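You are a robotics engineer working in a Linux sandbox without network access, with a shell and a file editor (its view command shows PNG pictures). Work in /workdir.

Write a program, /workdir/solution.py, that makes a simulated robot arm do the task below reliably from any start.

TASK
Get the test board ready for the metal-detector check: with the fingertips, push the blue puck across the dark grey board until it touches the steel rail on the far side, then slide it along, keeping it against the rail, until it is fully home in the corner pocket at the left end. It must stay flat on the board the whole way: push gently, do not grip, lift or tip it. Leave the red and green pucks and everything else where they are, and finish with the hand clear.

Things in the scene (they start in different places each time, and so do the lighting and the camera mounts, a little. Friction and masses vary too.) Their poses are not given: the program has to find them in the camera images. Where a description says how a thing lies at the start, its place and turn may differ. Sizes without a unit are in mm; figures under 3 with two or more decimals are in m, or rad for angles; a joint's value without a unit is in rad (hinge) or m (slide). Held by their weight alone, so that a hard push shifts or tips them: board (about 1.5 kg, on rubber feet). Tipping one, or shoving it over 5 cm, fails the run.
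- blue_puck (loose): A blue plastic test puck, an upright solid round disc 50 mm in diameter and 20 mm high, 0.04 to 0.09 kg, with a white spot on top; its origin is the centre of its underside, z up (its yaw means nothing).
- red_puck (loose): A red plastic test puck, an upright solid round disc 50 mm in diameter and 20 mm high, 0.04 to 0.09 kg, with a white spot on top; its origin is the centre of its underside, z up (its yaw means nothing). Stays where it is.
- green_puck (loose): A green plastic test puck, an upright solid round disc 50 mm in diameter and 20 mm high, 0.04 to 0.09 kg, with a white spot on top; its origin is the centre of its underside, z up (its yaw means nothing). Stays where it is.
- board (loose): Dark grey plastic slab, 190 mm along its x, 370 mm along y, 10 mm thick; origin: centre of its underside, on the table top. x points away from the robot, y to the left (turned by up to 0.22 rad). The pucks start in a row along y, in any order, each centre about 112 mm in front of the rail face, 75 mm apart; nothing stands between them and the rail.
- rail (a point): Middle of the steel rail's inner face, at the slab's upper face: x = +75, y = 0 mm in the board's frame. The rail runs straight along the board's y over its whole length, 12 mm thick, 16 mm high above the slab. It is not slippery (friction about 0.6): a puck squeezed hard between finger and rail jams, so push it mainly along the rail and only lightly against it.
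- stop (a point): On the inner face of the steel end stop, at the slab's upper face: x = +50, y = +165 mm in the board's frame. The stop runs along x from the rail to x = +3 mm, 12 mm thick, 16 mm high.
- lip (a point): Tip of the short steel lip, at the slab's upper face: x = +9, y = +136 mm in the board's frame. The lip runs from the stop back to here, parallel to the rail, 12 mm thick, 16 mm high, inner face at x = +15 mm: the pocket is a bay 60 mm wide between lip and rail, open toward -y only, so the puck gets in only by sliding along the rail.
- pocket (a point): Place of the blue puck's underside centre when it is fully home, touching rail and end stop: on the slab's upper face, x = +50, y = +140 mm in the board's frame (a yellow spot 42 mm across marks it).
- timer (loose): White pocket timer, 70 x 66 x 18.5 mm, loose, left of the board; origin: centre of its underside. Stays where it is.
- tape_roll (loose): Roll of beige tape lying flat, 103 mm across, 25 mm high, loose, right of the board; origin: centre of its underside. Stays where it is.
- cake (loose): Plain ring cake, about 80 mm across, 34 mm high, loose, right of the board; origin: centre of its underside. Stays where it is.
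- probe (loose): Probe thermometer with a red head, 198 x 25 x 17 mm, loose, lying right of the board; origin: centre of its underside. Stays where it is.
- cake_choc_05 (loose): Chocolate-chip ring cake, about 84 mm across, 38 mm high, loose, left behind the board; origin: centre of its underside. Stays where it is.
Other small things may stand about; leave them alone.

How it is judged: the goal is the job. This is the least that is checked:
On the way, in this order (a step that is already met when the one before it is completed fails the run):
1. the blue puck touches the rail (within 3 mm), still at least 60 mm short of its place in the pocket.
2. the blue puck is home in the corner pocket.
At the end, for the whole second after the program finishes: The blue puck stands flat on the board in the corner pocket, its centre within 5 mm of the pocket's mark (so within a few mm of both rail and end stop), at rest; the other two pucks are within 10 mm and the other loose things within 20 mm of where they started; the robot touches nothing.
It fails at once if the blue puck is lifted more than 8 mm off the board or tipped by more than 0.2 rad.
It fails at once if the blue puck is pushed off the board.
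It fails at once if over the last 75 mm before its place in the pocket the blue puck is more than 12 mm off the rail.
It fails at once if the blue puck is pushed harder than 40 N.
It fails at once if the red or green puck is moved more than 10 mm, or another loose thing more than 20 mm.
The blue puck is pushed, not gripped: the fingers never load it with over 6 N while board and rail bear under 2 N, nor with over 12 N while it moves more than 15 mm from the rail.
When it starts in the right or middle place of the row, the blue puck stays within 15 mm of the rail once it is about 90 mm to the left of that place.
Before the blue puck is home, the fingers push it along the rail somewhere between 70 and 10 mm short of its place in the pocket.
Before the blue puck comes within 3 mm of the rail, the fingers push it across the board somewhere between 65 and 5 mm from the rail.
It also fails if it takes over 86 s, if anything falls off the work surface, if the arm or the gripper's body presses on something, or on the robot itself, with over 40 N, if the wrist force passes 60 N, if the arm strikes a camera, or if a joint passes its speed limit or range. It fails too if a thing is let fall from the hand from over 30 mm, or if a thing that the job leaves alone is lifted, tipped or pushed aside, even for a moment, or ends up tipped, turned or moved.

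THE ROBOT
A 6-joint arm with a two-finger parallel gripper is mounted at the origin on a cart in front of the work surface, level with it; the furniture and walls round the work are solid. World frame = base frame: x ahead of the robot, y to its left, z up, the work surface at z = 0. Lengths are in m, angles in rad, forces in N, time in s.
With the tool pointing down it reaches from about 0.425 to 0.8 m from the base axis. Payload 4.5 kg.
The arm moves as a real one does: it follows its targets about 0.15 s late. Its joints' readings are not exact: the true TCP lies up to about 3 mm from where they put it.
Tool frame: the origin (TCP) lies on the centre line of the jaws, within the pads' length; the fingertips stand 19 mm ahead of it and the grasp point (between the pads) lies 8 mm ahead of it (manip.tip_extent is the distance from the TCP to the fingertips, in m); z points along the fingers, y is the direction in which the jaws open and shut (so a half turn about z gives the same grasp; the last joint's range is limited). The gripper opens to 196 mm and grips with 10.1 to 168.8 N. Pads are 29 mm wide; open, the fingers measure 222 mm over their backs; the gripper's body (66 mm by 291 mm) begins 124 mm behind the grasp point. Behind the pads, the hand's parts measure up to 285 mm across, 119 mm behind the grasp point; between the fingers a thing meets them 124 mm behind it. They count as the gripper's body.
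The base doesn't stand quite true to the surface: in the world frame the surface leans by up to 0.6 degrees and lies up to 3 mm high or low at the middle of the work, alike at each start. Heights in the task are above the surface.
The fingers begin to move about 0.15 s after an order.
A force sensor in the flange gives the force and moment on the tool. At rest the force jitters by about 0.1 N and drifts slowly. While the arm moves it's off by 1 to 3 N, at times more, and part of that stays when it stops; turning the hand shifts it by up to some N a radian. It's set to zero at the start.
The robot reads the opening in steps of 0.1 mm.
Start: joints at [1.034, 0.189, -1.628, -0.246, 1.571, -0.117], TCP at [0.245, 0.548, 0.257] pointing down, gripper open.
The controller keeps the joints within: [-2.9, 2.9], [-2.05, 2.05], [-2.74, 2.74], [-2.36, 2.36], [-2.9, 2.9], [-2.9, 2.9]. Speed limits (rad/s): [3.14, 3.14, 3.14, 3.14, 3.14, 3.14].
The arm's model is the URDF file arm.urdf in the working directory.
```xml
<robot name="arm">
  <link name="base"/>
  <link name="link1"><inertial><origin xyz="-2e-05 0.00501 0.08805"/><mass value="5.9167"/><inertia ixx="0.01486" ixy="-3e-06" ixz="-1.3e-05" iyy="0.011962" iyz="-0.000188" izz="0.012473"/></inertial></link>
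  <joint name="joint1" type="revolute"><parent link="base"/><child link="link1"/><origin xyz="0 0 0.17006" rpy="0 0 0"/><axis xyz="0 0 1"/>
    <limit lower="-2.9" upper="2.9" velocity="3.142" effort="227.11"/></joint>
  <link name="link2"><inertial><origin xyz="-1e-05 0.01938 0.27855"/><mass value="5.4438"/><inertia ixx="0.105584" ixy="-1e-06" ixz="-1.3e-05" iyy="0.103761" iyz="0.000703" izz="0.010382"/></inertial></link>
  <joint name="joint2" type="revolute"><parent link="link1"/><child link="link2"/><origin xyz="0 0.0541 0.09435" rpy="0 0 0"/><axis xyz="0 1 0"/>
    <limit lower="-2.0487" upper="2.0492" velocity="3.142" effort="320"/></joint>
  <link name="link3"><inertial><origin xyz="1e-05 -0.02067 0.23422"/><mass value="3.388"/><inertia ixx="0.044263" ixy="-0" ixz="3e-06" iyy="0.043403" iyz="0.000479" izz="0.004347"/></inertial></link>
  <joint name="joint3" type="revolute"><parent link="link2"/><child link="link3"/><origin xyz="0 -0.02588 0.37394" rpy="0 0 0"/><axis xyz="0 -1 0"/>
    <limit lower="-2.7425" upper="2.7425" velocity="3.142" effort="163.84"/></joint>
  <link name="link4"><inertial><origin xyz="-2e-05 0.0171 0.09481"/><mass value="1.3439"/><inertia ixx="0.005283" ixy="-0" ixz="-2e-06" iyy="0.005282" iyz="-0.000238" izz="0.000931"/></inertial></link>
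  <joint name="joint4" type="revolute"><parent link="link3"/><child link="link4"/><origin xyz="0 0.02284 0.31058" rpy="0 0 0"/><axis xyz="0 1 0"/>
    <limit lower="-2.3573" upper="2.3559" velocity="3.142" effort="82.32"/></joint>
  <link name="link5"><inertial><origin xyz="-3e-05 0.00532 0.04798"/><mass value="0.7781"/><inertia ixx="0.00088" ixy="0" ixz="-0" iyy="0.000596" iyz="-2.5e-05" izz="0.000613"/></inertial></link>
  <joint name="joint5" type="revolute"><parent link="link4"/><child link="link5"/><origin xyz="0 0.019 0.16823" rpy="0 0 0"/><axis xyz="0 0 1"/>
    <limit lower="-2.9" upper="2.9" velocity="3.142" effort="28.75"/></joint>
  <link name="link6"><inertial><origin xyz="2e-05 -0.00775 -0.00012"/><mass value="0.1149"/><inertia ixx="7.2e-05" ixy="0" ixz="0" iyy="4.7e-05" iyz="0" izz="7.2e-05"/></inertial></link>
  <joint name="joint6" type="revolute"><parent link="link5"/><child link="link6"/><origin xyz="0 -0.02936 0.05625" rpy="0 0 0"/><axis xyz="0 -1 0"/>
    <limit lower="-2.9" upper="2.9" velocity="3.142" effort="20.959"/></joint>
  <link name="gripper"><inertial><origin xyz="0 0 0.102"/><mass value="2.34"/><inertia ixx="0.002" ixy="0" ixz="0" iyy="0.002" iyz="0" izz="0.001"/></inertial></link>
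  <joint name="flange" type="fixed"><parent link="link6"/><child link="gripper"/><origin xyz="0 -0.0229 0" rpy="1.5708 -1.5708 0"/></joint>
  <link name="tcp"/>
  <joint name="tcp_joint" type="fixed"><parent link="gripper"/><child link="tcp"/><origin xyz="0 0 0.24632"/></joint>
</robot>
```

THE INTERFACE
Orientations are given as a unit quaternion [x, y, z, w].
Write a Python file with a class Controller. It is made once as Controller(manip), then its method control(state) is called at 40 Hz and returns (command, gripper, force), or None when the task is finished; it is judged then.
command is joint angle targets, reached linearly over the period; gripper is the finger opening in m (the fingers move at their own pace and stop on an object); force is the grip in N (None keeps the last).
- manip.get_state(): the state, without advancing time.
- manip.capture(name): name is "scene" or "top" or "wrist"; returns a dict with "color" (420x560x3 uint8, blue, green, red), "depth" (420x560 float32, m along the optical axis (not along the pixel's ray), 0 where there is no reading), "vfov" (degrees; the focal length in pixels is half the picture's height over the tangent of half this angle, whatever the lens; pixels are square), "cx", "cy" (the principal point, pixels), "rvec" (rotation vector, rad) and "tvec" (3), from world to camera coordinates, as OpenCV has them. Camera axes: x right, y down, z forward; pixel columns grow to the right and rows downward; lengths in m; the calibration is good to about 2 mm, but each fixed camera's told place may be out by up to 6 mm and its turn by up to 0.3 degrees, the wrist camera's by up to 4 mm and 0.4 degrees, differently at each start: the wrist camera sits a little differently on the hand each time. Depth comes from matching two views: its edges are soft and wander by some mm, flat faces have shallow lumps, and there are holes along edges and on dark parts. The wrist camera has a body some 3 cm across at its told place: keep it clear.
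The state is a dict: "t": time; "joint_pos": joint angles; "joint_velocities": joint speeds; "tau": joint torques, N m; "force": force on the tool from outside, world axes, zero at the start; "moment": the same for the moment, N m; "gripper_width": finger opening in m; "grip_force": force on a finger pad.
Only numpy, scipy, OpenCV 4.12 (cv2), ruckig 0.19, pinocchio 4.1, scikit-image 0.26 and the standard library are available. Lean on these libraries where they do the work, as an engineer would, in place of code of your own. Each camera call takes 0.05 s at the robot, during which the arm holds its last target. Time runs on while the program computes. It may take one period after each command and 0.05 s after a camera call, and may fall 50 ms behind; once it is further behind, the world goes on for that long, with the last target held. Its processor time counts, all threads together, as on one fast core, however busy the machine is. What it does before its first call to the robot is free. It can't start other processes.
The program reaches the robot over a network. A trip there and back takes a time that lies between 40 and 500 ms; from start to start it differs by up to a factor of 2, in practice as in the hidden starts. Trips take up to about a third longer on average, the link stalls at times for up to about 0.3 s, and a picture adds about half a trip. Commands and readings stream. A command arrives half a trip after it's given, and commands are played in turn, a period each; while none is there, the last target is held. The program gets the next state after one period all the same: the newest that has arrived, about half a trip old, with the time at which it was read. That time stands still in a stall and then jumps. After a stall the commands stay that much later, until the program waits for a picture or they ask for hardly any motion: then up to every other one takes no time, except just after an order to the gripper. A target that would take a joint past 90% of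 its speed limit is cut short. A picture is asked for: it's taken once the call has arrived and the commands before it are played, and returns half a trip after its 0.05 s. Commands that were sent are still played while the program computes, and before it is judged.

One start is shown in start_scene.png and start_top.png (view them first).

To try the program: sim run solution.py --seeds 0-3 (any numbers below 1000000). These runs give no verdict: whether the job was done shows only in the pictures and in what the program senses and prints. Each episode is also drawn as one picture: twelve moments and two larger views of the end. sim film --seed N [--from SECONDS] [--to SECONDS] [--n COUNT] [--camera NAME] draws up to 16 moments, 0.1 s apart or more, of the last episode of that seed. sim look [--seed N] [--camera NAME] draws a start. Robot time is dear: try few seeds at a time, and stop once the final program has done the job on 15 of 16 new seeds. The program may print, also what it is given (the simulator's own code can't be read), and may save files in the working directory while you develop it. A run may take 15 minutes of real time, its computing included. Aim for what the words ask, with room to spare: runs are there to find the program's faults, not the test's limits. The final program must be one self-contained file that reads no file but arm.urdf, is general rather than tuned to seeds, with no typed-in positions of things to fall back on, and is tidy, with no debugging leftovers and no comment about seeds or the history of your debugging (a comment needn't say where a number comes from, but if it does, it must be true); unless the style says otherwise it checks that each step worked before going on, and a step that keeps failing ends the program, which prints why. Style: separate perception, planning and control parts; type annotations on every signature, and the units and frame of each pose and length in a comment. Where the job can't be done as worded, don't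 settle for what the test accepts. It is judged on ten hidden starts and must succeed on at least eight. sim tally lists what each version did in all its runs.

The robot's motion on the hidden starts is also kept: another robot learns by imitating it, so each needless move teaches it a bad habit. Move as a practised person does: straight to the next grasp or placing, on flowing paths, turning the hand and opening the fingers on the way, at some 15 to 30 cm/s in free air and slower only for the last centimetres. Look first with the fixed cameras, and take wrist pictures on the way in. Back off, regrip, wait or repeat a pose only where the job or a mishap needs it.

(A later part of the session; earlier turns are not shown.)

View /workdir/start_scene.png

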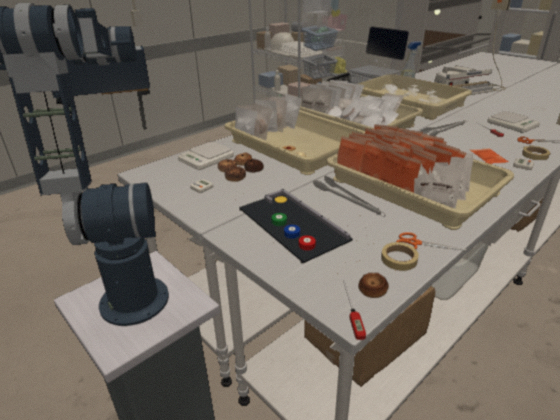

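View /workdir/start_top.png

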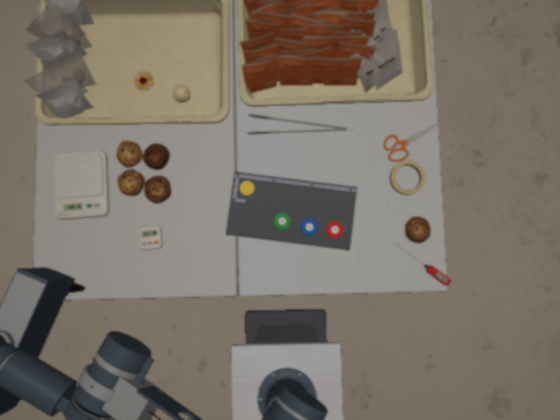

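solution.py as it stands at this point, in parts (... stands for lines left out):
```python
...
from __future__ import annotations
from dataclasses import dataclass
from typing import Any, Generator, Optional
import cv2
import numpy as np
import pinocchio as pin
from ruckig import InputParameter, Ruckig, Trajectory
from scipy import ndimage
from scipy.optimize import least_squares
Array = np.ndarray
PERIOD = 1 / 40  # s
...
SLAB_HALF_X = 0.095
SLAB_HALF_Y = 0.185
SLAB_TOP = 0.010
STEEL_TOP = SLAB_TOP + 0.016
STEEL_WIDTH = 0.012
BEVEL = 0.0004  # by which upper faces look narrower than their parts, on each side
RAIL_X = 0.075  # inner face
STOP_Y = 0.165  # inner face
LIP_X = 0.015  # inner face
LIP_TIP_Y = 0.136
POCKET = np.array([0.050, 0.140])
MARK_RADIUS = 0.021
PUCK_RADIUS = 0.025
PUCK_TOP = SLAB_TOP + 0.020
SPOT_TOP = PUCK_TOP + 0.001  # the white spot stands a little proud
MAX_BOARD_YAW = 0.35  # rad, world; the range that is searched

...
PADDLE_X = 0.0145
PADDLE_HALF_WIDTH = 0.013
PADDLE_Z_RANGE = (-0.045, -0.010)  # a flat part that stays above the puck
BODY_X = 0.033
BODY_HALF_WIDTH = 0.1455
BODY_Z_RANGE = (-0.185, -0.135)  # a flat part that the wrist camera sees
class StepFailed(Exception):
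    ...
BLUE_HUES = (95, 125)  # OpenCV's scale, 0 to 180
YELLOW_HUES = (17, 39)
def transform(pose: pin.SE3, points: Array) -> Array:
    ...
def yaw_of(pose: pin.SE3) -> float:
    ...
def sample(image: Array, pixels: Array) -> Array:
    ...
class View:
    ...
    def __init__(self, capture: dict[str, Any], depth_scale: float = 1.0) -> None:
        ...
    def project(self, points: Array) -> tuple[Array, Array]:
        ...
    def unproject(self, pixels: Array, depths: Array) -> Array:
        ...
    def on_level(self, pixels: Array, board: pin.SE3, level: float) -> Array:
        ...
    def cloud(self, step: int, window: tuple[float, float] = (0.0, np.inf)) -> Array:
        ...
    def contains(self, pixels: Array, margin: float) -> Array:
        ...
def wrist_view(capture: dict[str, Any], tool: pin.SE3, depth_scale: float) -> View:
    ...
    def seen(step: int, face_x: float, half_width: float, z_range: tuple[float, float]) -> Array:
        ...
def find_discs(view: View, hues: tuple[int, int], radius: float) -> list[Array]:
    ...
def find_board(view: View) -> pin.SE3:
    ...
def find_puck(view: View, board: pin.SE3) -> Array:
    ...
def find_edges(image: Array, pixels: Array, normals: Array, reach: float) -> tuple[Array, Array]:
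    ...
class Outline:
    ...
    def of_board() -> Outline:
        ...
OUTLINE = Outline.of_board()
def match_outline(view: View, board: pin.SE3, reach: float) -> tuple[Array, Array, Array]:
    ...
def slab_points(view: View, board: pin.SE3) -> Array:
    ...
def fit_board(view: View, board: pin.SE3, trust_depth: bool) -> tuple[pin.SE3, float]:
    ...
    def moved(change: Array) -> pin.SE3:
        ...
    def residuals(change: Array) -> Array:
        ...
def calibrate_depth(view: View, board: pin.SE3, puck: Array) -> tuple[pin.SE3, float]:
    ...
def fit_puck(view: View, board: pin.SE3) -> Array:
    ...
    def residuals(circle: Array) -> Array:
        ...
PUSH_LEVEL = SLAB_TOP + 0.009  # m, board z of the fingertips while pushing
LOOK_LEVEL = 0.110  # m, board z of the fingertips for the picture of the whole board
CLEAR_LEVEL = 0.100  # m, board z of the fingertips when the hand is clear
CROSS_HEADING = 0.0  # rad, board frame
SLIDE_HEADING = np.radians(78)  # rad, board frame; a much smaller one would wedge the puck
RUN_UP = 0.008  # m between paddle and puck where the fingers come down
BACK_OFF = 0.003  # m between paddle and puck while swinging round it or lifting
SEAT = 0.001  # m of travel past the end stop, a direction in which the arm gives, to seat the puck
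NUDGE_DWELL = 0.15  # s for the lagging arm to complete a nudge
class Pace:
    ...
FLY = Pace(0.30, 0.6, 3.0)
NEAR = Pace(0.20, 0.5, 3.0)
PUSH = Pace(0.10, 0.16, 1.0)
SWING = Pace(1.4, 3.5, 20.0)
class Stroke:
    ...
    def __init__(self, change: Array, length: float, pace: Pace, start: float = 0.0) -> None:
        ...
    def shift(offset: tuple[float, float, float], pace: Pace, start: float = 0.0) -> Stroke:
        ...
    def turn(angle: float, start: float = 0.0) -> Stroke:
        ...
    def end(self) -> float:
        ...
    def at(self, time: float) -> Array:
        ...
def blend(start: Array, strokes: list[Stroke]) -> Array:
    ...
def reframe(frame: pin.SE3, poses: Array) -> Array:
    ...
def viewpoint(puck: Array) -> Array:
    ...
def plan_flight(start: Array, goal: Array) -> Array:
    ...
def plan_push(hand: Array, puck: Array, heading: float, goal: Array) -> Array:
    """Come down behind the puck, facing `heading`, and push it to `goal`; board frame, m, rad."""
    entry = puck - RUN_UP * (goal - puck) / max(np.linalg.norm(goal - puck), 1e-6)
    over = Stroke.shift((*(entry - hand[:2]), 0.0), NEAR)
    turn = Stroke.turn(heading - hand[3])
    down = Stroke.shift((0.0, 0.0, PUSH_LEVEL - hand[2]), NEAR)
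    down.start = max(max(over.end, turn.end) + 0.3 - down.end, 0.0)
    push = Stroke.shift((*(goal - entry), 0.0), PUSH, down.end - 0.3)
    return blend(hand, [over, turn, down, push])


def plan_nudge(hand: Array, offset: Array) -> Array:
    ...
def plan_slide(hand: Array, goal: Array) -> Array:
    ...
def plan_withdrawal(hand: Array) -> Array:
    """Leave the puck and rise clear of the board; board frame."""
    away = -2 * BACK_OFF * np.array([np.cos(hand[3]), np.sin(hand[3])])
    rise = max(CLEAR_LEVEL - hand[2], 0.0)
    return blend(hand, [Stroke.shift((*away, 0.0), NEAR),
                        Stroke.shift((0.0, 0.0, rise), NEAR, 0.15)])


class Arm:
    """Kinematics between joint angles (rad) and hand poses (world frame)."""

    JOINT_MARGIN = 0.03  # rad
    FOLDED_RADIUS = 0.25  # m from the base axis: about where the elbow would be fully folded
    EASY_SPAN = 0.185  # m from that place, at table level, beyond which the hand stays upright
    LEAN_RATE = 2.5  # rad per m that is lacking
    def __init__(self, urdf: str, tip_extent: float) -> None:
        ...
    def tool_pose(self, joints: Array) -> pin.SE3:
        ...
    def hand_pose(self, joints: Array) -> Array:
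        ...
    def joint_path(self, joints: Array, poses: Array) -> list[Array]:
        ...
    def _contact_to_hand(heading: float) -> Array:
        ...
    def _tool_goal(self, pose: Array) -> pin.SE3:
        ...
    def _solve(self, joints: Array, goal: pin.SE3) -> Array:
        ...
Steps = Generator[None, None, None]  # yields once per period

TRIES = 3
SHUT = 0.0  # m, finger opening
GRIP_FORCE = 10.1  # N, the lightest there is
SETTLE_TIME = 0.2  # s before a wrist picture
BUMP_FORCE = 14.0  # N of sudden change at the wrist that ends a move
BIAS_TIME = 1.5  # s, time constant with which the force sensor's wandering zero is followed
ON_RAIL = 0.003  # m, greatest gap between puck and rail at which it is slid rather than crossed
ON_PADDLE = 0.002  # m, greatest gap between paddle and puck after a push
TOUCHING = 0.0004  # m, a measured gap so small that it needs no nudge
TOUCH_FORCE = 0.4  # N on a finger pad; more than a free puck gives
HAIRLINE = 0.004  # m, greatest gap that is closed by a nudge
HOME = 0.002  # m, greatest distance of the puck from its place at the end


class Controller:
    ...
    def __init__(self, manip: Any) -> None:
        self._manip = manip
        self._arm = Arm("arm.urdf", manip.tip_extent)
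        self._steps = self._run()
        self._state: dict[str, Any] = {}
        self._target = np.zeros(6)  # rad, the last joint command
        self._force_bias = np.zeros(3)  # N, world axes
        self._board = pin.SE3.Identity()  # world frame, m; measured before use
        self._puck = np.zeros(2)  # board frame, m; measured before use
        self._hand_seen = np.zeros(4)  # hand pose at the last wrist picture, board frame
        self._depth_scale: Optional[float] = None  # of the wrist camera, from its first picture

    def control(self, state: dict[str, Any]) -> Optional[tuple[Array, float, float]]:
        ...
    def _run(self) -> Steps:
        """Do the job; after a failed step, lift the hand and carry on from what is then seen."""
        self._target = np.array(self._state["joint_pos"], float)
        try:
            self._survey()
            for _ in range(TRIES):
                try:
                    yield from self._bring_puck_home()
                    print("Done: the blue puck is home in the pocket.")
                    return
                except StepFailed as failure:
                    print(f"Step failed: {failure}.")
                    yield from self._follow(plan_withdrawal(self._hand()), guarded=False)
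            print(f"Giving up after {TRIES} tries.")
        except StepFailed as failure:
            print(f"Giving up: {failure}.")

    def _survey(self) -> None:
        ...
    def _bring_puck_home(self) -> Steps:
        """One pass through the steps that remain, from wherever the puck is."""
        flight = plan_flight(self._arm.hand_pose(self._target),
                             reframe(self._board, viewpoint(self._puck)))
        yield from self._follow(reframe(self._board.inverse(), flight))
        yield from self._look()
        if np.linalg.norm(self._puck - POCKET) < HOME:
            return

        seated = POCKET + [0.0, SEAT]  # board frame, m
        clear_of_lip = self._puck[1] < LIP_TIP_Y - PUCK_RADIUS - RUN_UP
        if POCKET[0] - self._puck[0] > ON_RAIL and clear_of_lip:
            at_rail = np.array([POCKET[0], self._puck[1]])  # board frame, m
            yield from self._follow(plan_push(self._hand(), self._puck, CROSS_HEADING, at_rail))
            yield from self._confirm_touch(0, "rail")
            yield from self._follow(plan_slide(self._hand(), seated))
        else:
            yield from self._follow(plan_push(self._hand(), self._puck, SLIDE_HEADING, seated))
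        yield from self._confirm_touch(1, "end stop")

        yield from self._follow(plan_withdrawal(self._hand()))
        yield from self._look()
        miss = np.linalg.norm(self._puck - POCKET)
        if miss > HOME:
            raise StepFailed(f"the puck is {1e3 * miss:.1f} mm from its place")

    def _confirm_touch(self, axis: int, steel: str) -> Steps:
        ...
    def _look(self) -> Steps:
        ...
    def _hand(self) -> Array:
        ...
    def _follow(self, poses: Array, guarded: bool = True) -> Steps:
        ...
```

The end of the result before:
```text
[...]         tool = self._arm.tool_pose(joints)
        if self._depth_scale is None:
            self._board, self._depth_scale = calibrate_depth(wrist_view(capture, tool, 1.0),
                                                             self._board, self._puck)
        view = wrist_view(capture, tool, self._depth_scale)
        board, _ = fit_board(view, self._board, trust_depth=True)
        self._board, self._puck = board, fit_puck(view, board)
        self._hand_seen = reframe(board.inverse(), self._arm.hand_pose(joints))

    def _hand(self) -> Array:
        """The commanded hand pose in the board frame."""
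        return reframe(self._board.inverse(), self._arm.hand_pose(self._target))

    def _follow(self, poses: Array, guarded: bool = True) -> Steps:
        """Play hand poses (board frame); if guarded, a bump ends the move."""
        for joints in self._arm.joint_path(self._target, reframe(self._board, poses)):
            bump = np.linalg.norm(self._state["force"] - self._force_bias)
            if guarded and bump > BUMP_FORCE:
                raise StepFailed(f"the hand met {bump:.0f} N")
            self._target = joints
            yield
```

```bash
cd /workdir; python - <<'E'
s=open('solution.py').read()
def rep(a,b):
    global s
    assert s.count(a)==1,a
    s=s.replace(a,b)
rep("entry = puck - RUN_UP * (goal - puck) / max(np.linalg.norm(goal - puck), 1e-6)","entry = puck - RUN_UP * np.array([np.cos(heading), np.sin(heading)])")
rep("LIP_TIP_Y = 0.136\n","")
rep("m from the base axis: about where the elbow would be fully folded","m from the base axis to the paddle with the wrist over the shoulder")
a=s.index("        clear_of_lip =");b=s.index('        yield from self._confirm_touch(1')
s=s[:a]+'''        off_rail = POCKET[0] - self._puck[0]  # m
        if off_rail > ON_RAIL and not self._crossed:
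            at_rail = np.array([POCKET[0], self._puck[1]])  # board frame, m
            yield from self._follow(plan_push(self._hand(), self._puck, CROSS_HEADING, at_rail))
            yield from self._confirm_touch(0, "rail")
            self._crossed = True
            yield from self._follow(plan_slide(self._hand(), seated))
        elif off_rail < NEAR_RAIL:
            yield from self._follow(plan_push(self._hand(), self._puck, SLIDE_HEADING, seated))
        else:
            raise StepFailed(f"the puck has come {1e3 * off_rail:.0f} mm away from the rail")
'''+s[b:]
rep('''ON_RAIL = 0.003  # m, greatest gap between puck and rail at which it is slid rather than crossed
''','''ON_RAIL = 0.002  # m, greatest gap between puck and rail that needs no crossing
NEAR_RAIL = 0.008  # m, greatest gap between puck and rail from which a slide is taken up again
''')
rep('''from its first picture
''','''from its first picture
        self._crossed = False  # once true, the other pucks may be in the way of a second crossing
''')
rep('''print("Done: the blue puck is home in the pocket.")''','''miss = np.linalg.norm(self._puck - POCKET)
                    print(f"Done: the blue puck is home, {1e3 * miss:.1f} mm from the mark.")''')
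open('solution.py','w').write(s)
E
awk 'length>100' solution.py
cat solution.py dev/suffix.py > dev/run.py; cat >> dev/run.py <<'E'
_L = Controller
class Controller(_L):
    fired = 0
    def _follow(s, poses, guarded=True):
        for _ in super()._follow(poses, guarded):
            yield
            h = s._hand()
            if guarded and h[2] < .021 and ((s.fired == 0 and h[0] > 0.0) or (s.fired == 1 and h[3] > 1.3 and h[1] > .07)):
                s.fired += 1; raise StepFailed('injected')
E
sim run dev/run.py --seeds 10-10
cat > dev/o.py <<'E'
import pickle,glob,sys
sys.path.insert(0,'.');from solution import *
np.set_printoptions(precision=1,suppress=True,linewidth=190)
for f in sorted(glob.glob('data/r_*')):
    log,pics=pickle.load(open(f,'rb'));a,b=View(pics[0][1]),View(pics[-1][1]);B=pin.SE3(log[-1][2]);o=[]
    for v in(a,b):
        hsv=cv2.cvtColor(v.color,cv2.COLOR_BGR2HSV);d=[]
        for m in(((hsv[...,0]>50)&(hsv[...,0]<85)),((hsv[...,0]<7)|(hsv[...,0]>172))):
            m=ndimage.binary_opening(ndimage.binary_fill_holes(m&(hsv[...,1]>100)),iterations=2);r,c=np.nonzero(m);P=v.on_level(np.c_[c,r].astype(float),B,.03);P=P[(abs(P[:,0]+.04)<.05)&(abs(P[:,1])<.19)];d.append((*P[:,:2].mean(0)*1e3,len(P)) if len(P) else (np.nan,)*3)
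        o.append(np.array(d))
    print((o[1]-o[0]).ravel())
E
python dev/o.py
```

```text
seed 10: ran (26.82 s, 0.05 s of it while the program computed)
  peaks (forces smoothed over 0.04 s; joint_speed as a share of its limit): {'wrist_N': 6.63, 'joint_speed': 0.49}
  printed:
    t 4.80 sc 1.0079 B [599.67 -95.68  -1.12] [   9.59   -0.16 -163.3 ] puck [-38.46 -49.82] hand [-48.8   -9.75 113.14] lag [-0.05 -0.18 -0.11]
    Step failed: injected.
    t 9.25 sc 1.0079 B [599.92 -95.01  -1.2 ] [  10.06    0.78 -162.07] puck [ -0.49 -50.4 ] hand [-45.21 -15.56 110.04] lag [-0.05  0.05  0.01]
    t 12.31 sc 1.0079 B [599.99 -94.88  -0.96] [   9.42   -7.05 -162.05] puck [ 49.83 -50.71] hand [ 49.83 -50.56  18.22] lag [ 0.26 -0.    0.12]
    Step failed: injected.
    t 18.90 sc 1.0079 B [600.12 -95.11  -1.13] [   9.85   -0.95 -162.71] puck [50.13 70.99] hand [-45.79 -15.1  109.92] lag [-0.03 -0.03 -0.02]
    t 22.84 sc 1.0079 B [598.1  -93.4   -1.73] [   9.12   -1.31 -163.7 ] puck [ 50.06 139.92] hand [ 52.14 139.34  19.66] lag [-0.    0.35  0.04]
    t 24.78 sc 1.0079 B [598.4  -93.09  -2.25] [  11.06    1.75 -163.25] puck [ 49.82 139.88] hand [ 50.26 133.67 100.16] lag [ 0.15 -0.03  0.25]
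    Done: the blue puck is home, 0.2 mm from the mark.
      seg grip max 0.00 bump 2.79;  seg grip max 0.46 bump 3.35;  seg grip max 0.09 bump 2.16;  seg grip max 2.64 bump 6.26;  seg grip max 0.40 bump 2.42;  seg grip max 2.12 bump 3.90;
seed 10 drawn, picture: /workdir/pics/film_21_10.png
1 run
[ 0.   0.1 -1.   0.1 -0.1  0. ]
[-0.1  0.1 -2.   0.  -0.7 -7. ]
[ 0.1  0.  -1.   0.1  0.1  0. ]
[ 0.1  0.1  0.   0.  -0.1 -1. ]
[ 0.1  0.   1.   0.  -0.1 -1. ]
[-0.2  0.1  2.   0.   0.2  0. ]
[-0.  -0.  -2.   0.1  0.  -2. ]
[ 0. -0. -2. -0.  0.  2.]
[ 0.7  0.3  0.   0.3 -0.1  1. ]
[ 0.1 -0.  -1.  -0.2 -0.1 -1. ]
[-0.2  0.5 -2.   0.3  0.3  3. ]
[ 0.  -0.1  0.   0.1 -0.   1. ]
[ 0.  -0.1 -1.  -0.1 -0.  -1. ]
[-0.2 -0.3  3.   0.2  0.   1. ]
[ 0.2  0.2 -3.   0.   0.   0. ]
[-0.4 -0.1  3.   0.1 -0.   3. ]
```

```bash
cd /workdir; sim run solution.py --seeds 2000-2007 | grep -v 'printed:'
```

```text
seed 2000: ran (15.47 s)
  peaks (forces smoothed over 0.04 s; joint_speed as a share of its limit): {'wrist_N': 4.01, 'joint_speed': 0.46}
    Done: the blue puck is home, 0.3 mm from the mark.
seed 2001: ran (16.94 s)
  peaks (forces smoothed over 0.04 s; joint_speed as a share of its limit): {'wrist_N': 4.92, 'joint_speed': 0.45}
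    Done: the blue puck is home, 0.5 mm from the mark.
seed 2002: ran (14.31 s)
  peaks (forces smoothed over 0.04 s; joint_speed as a share of its limit): {'wrist_N': 7.85, 'joint_speed': 0.47}
    Done: the blue puck is home, 0.2 mm from the mark.
seed 2003: ran (16.72 s)
  peaks (forces smoothed over 0.04 s; joint_speed as a share of its limit): {'wrist_N': 4.58, 'joint_speed': 0.45}
    Done: the blue puck is home, 0.4 mm from the mark.
seed 2004: ran (18.26 s)
  peaks (forces smoothed over 0.04 s; joint_speed as a share of its limit): {'wrist_N': 6.21, 'joint_speed': 0.45}
    Done: the blue puck is home, 0.5 mm from the mark.
seed 2005: ran (17.42 s)
  peaks (forces smoothed over 0.04 s; joint_speed as a share of its limit): {'wrist_N': 3.76, 'joint_speed': 0.45}
    Done: the blue puck is home, 0.4 mm from the mark.
seed 2006: ran (15.22 s, 0.06 s of it while the program computed)
  peaks (forces smoothed over 0.04 s; joint_speed as a share of its limit): {'wrist_N': 7.17, 'joint_speed': 0.46}
    Done: the blue puck is home, 0.1 mm from the mark.
seed 2007: ran (14.95 s, 0.05 s of it while the program computed)
  peaks (forces smoothed over 0.04 s; joint_speed as a share of its limit): {'wrist_N': 7.39, 'joint_speed': 0.46}
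    Done: the blue puck is home, 0.5 mm from the mark.
seed 2000 drawn, picture: /workdir/pics/film_29_2000.png
seed 2001 drawn, picture: /workdir/pics/film_29_2001.png
seed 2002 drawn, picture: /workdir/pics/film_29_2002.png
seed 2003 drawn, picture: /workdir/pics/film_29_2003.png
seed 2004 drawn, picture: /workdir/pics/film_29_2004.png
seed 2005 drawn, picture: /workdir/pics/film_29_2005.png
seed 2006 drawn, picture: /workdir/pics/film_29_2006.png
seed 2007 drawn, picture: /workdir/pics/film_29_2007.png
8 run
```

```bash
cd /workdir; sim run solution.py --seeds 2008-2015 | grep -v -e 'printed:' -e drawn; python - <<'E'
import cv2,glob,numpy as np
I=[cv2.resize(cv2.imread(glob.glob(f'pics/film_*_{s}.png')[-1])[675:],None,fx=.7,fy=.7,interpolation=cv2.INTER_AREA) for s in range(2000,2016)]
for n,k in(('t',0),('u',8)):cv2.imwrite(f'pics/{n}.png',np.vstack([np.hstack(I[i:i+2]) for i in range(k,k+8,2)]))
E
sim tally | tail -12; python -m pyflakes solution.py 2>&1 | head
```

View /workdir/pics/t.png

View /workdir/pics/u.png

```text
seed 2008: ran (16.44 s)
  peaks (forces smoothed over 0.04 s; joint_speed as a share of its limit): {'wrist_N': 7.08, 'joint_speed': 0.46}
    Done: the blue puck is home, 0.4 mm from the mark.
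seed 2009: ran (17.72 s)
  peaks (forces smoothed over 0.04 s; joint_speed as a share of its limit): {'wrist_N': 6.24, 'joint_speed': 0.46}
    Done: the blue puck is home, 0.5 mm from the mark.
seed 2010: ran (16.9 s, 0.06 s of it while the program computed)
  peaks (forces smoothed over 0.04 s; joint_speed as a share of its limit): {'wrist_N': 3.97, 'joint_speed': 0.46}
    Done: the blue puck is home, 0.3 mm from the mark.
seed 2011: ran (18.23 s, 0.05 s of it while the program computed)
  peaks (forces smoothed over 0.04 s; joint_speed as a share of its limit): {'wrist_N': 5.19, 'joint_speed': 0.46}
    Done: the blue puck is home, 0.5 mm from the mark.
seed 2012: ran (18.13 s, 0.05 s of it while the program computed)
  peaks (forces smoothed over 0.04 s; joint_speed as a share of its limit): {'wrist_N': 5.83, 'joint_speed': 0.46}
    Done: the blue puck is home, 0.6 mm from the mark.
seed 2013: ran (17.19 s, 0.06 s of it while the program computed)
  peaks (forces smoothed over 0.04 s; joint_speed as a share of its limit): {'wrist_N': 2.72, 'joint_speed': 0.46}
    Done: the blue puck is home, 0.2 mm from the mark.
seed 2014: ran (16.62 s)
  peaks (forces smoothed over 0.04 s; joint_speed as a share of its limit): {'wrist_N': 3.86, 'joint_speed': 0.46}
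    Done: the blue puck is home, 0.4 mm from the mark.
seed 2015: ran (16.63 s, 0.06 s of it while the program computed)
  peaks (forces smoothed over 0.04 s; joint_speed as a share of its limit): {'wrist_N': 6.26, 'joint_speed': 0.46}
    Done: the blue puck is home, 0.5 mm from the mark.
8 run
version 1, dev/grab.py: 4 runs, on seeds 0-3; peak wrist force 0 N, highest fall 0 mm, largest shift of a thing to be left alone 0 mm
version 2, dev/exp.py: 1 runs, on seeds 1; peak wrist force 17 N, highest fall 0 mm, largest shift of a thing to be left alone 0 mm
version 3, dev/run.py: 4 runs, on seeds 0-3; peak wrist force 7 N, highest fall 0 mm, largest shift of a thing to be left alone 0 mm
version 4, dev/run.py: 6 runs, on seeds 4-9; peak wrist force 10 N, highest fall 0 mm, largest shift of a thing to be left alone 1 mm
version 5, dev/run.py: 5 runs, on seeds 113,130,135,139,156; peak wrist force 12 N, highest fall 0 mm, largest shift of a thing to be left alone 0 mm
version 6, dev/run.py: 1 runs, on seeds 10; peak wrist force 7 N, highest fall 0 mm, largest shift of a thing to be left alone 0 mm
version 7, solution.py as it stands: 16 runs, on seeds 2000-2015; peak wrist force 8 N, highest fall 0 mm, largest shift of a thing to be left alone 0 mm
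```

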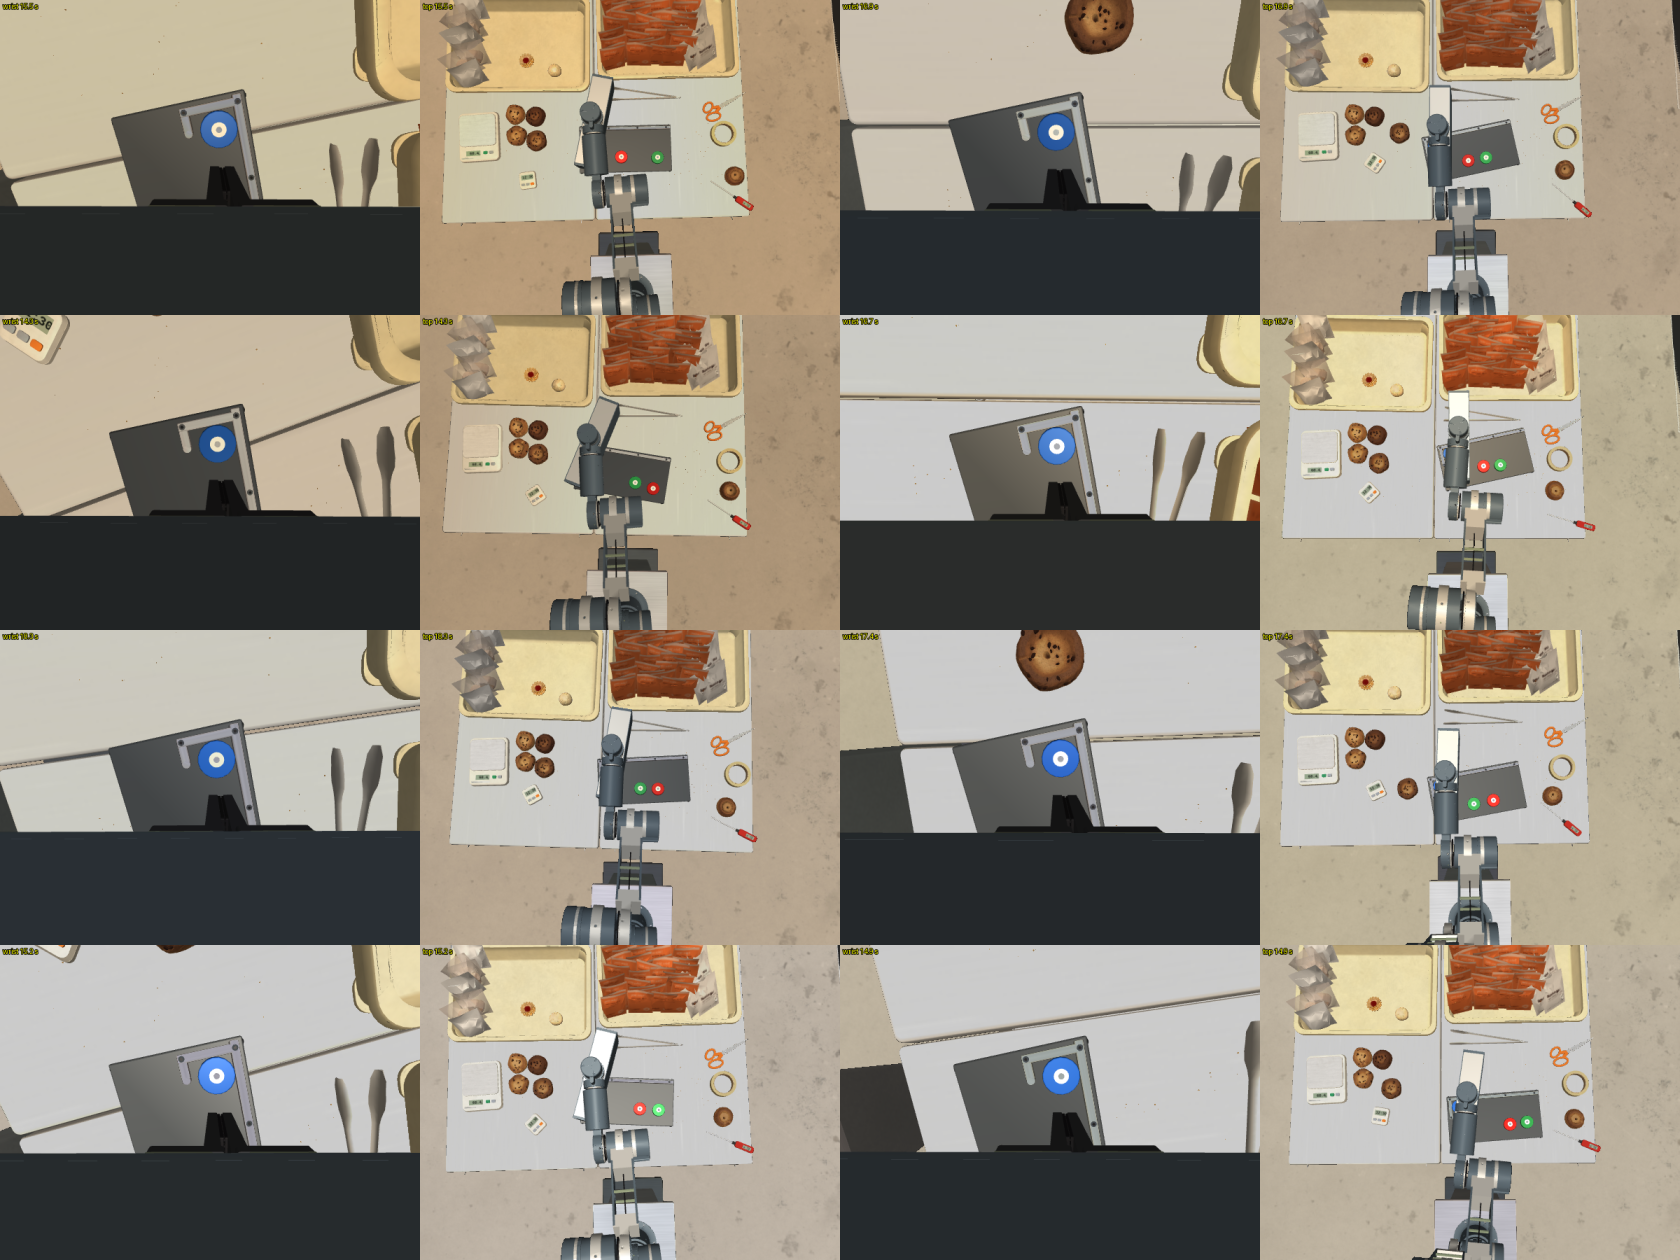

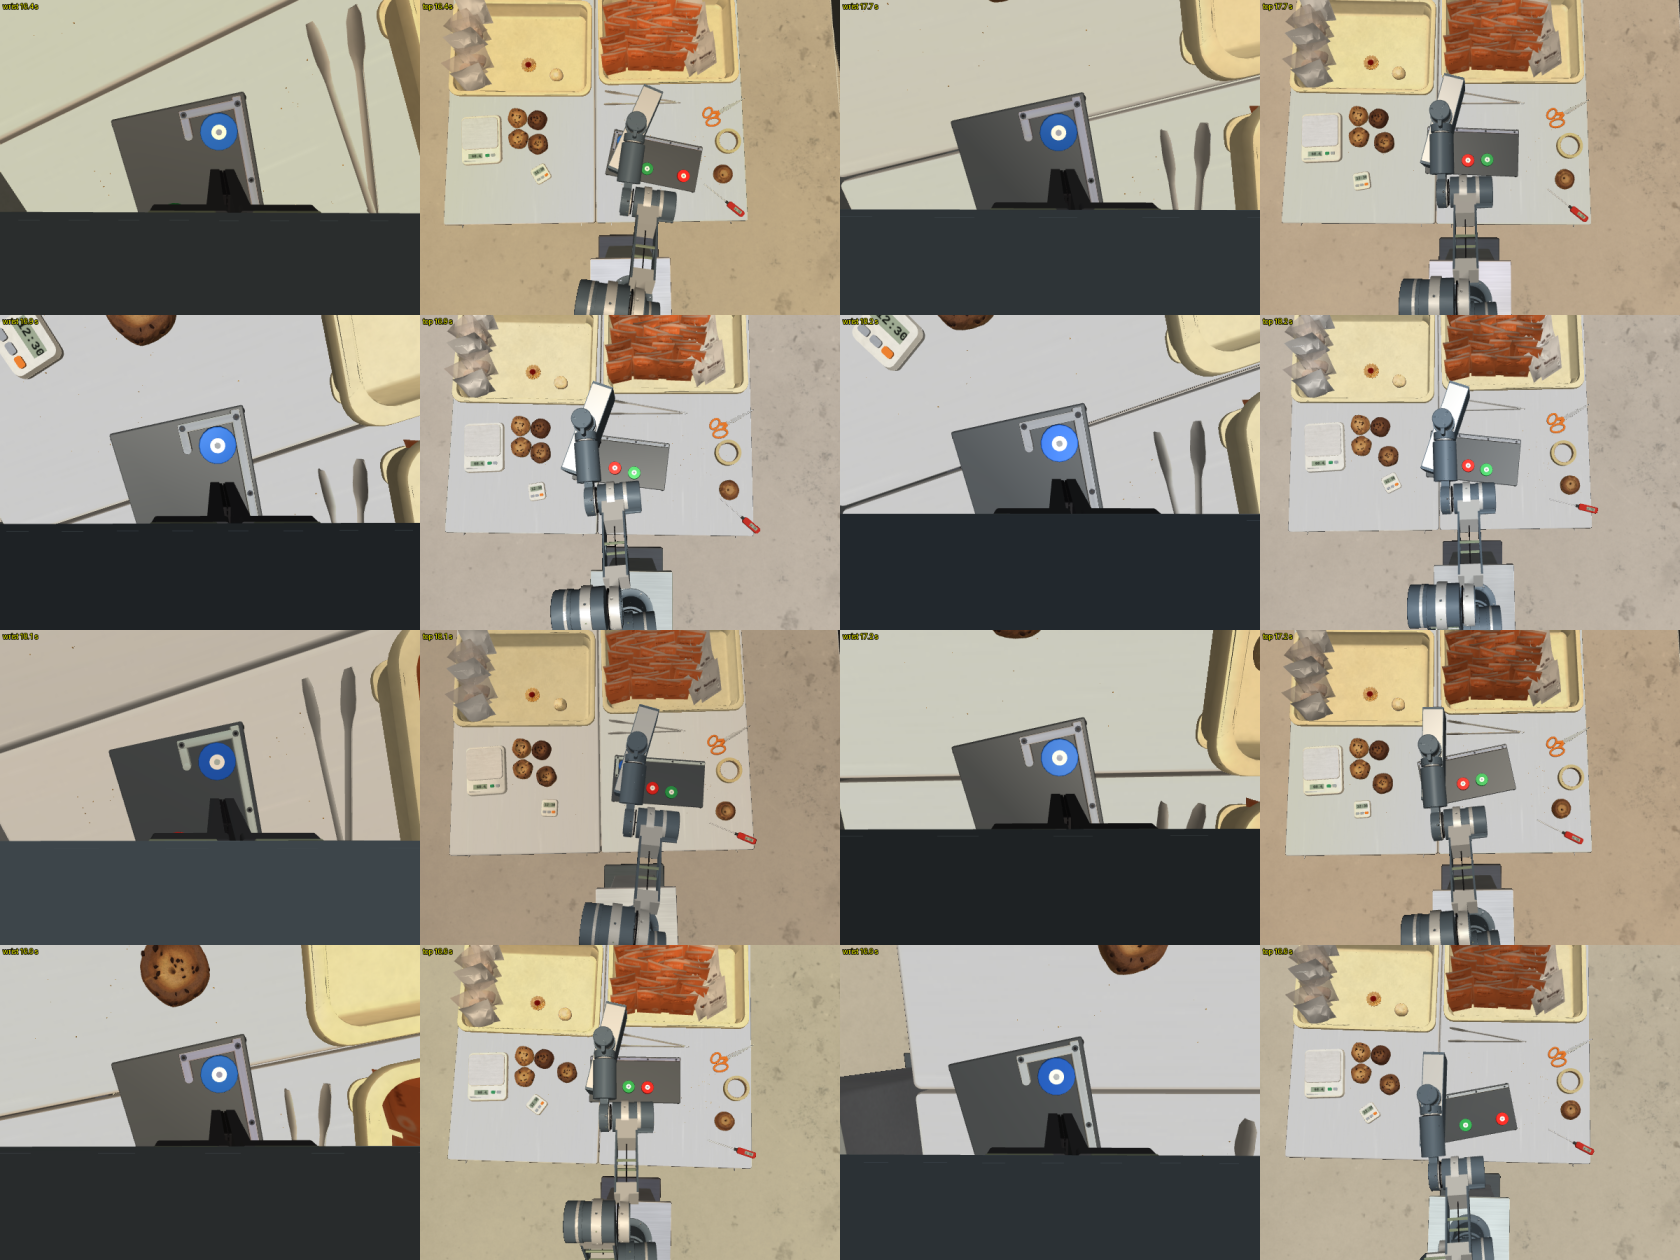

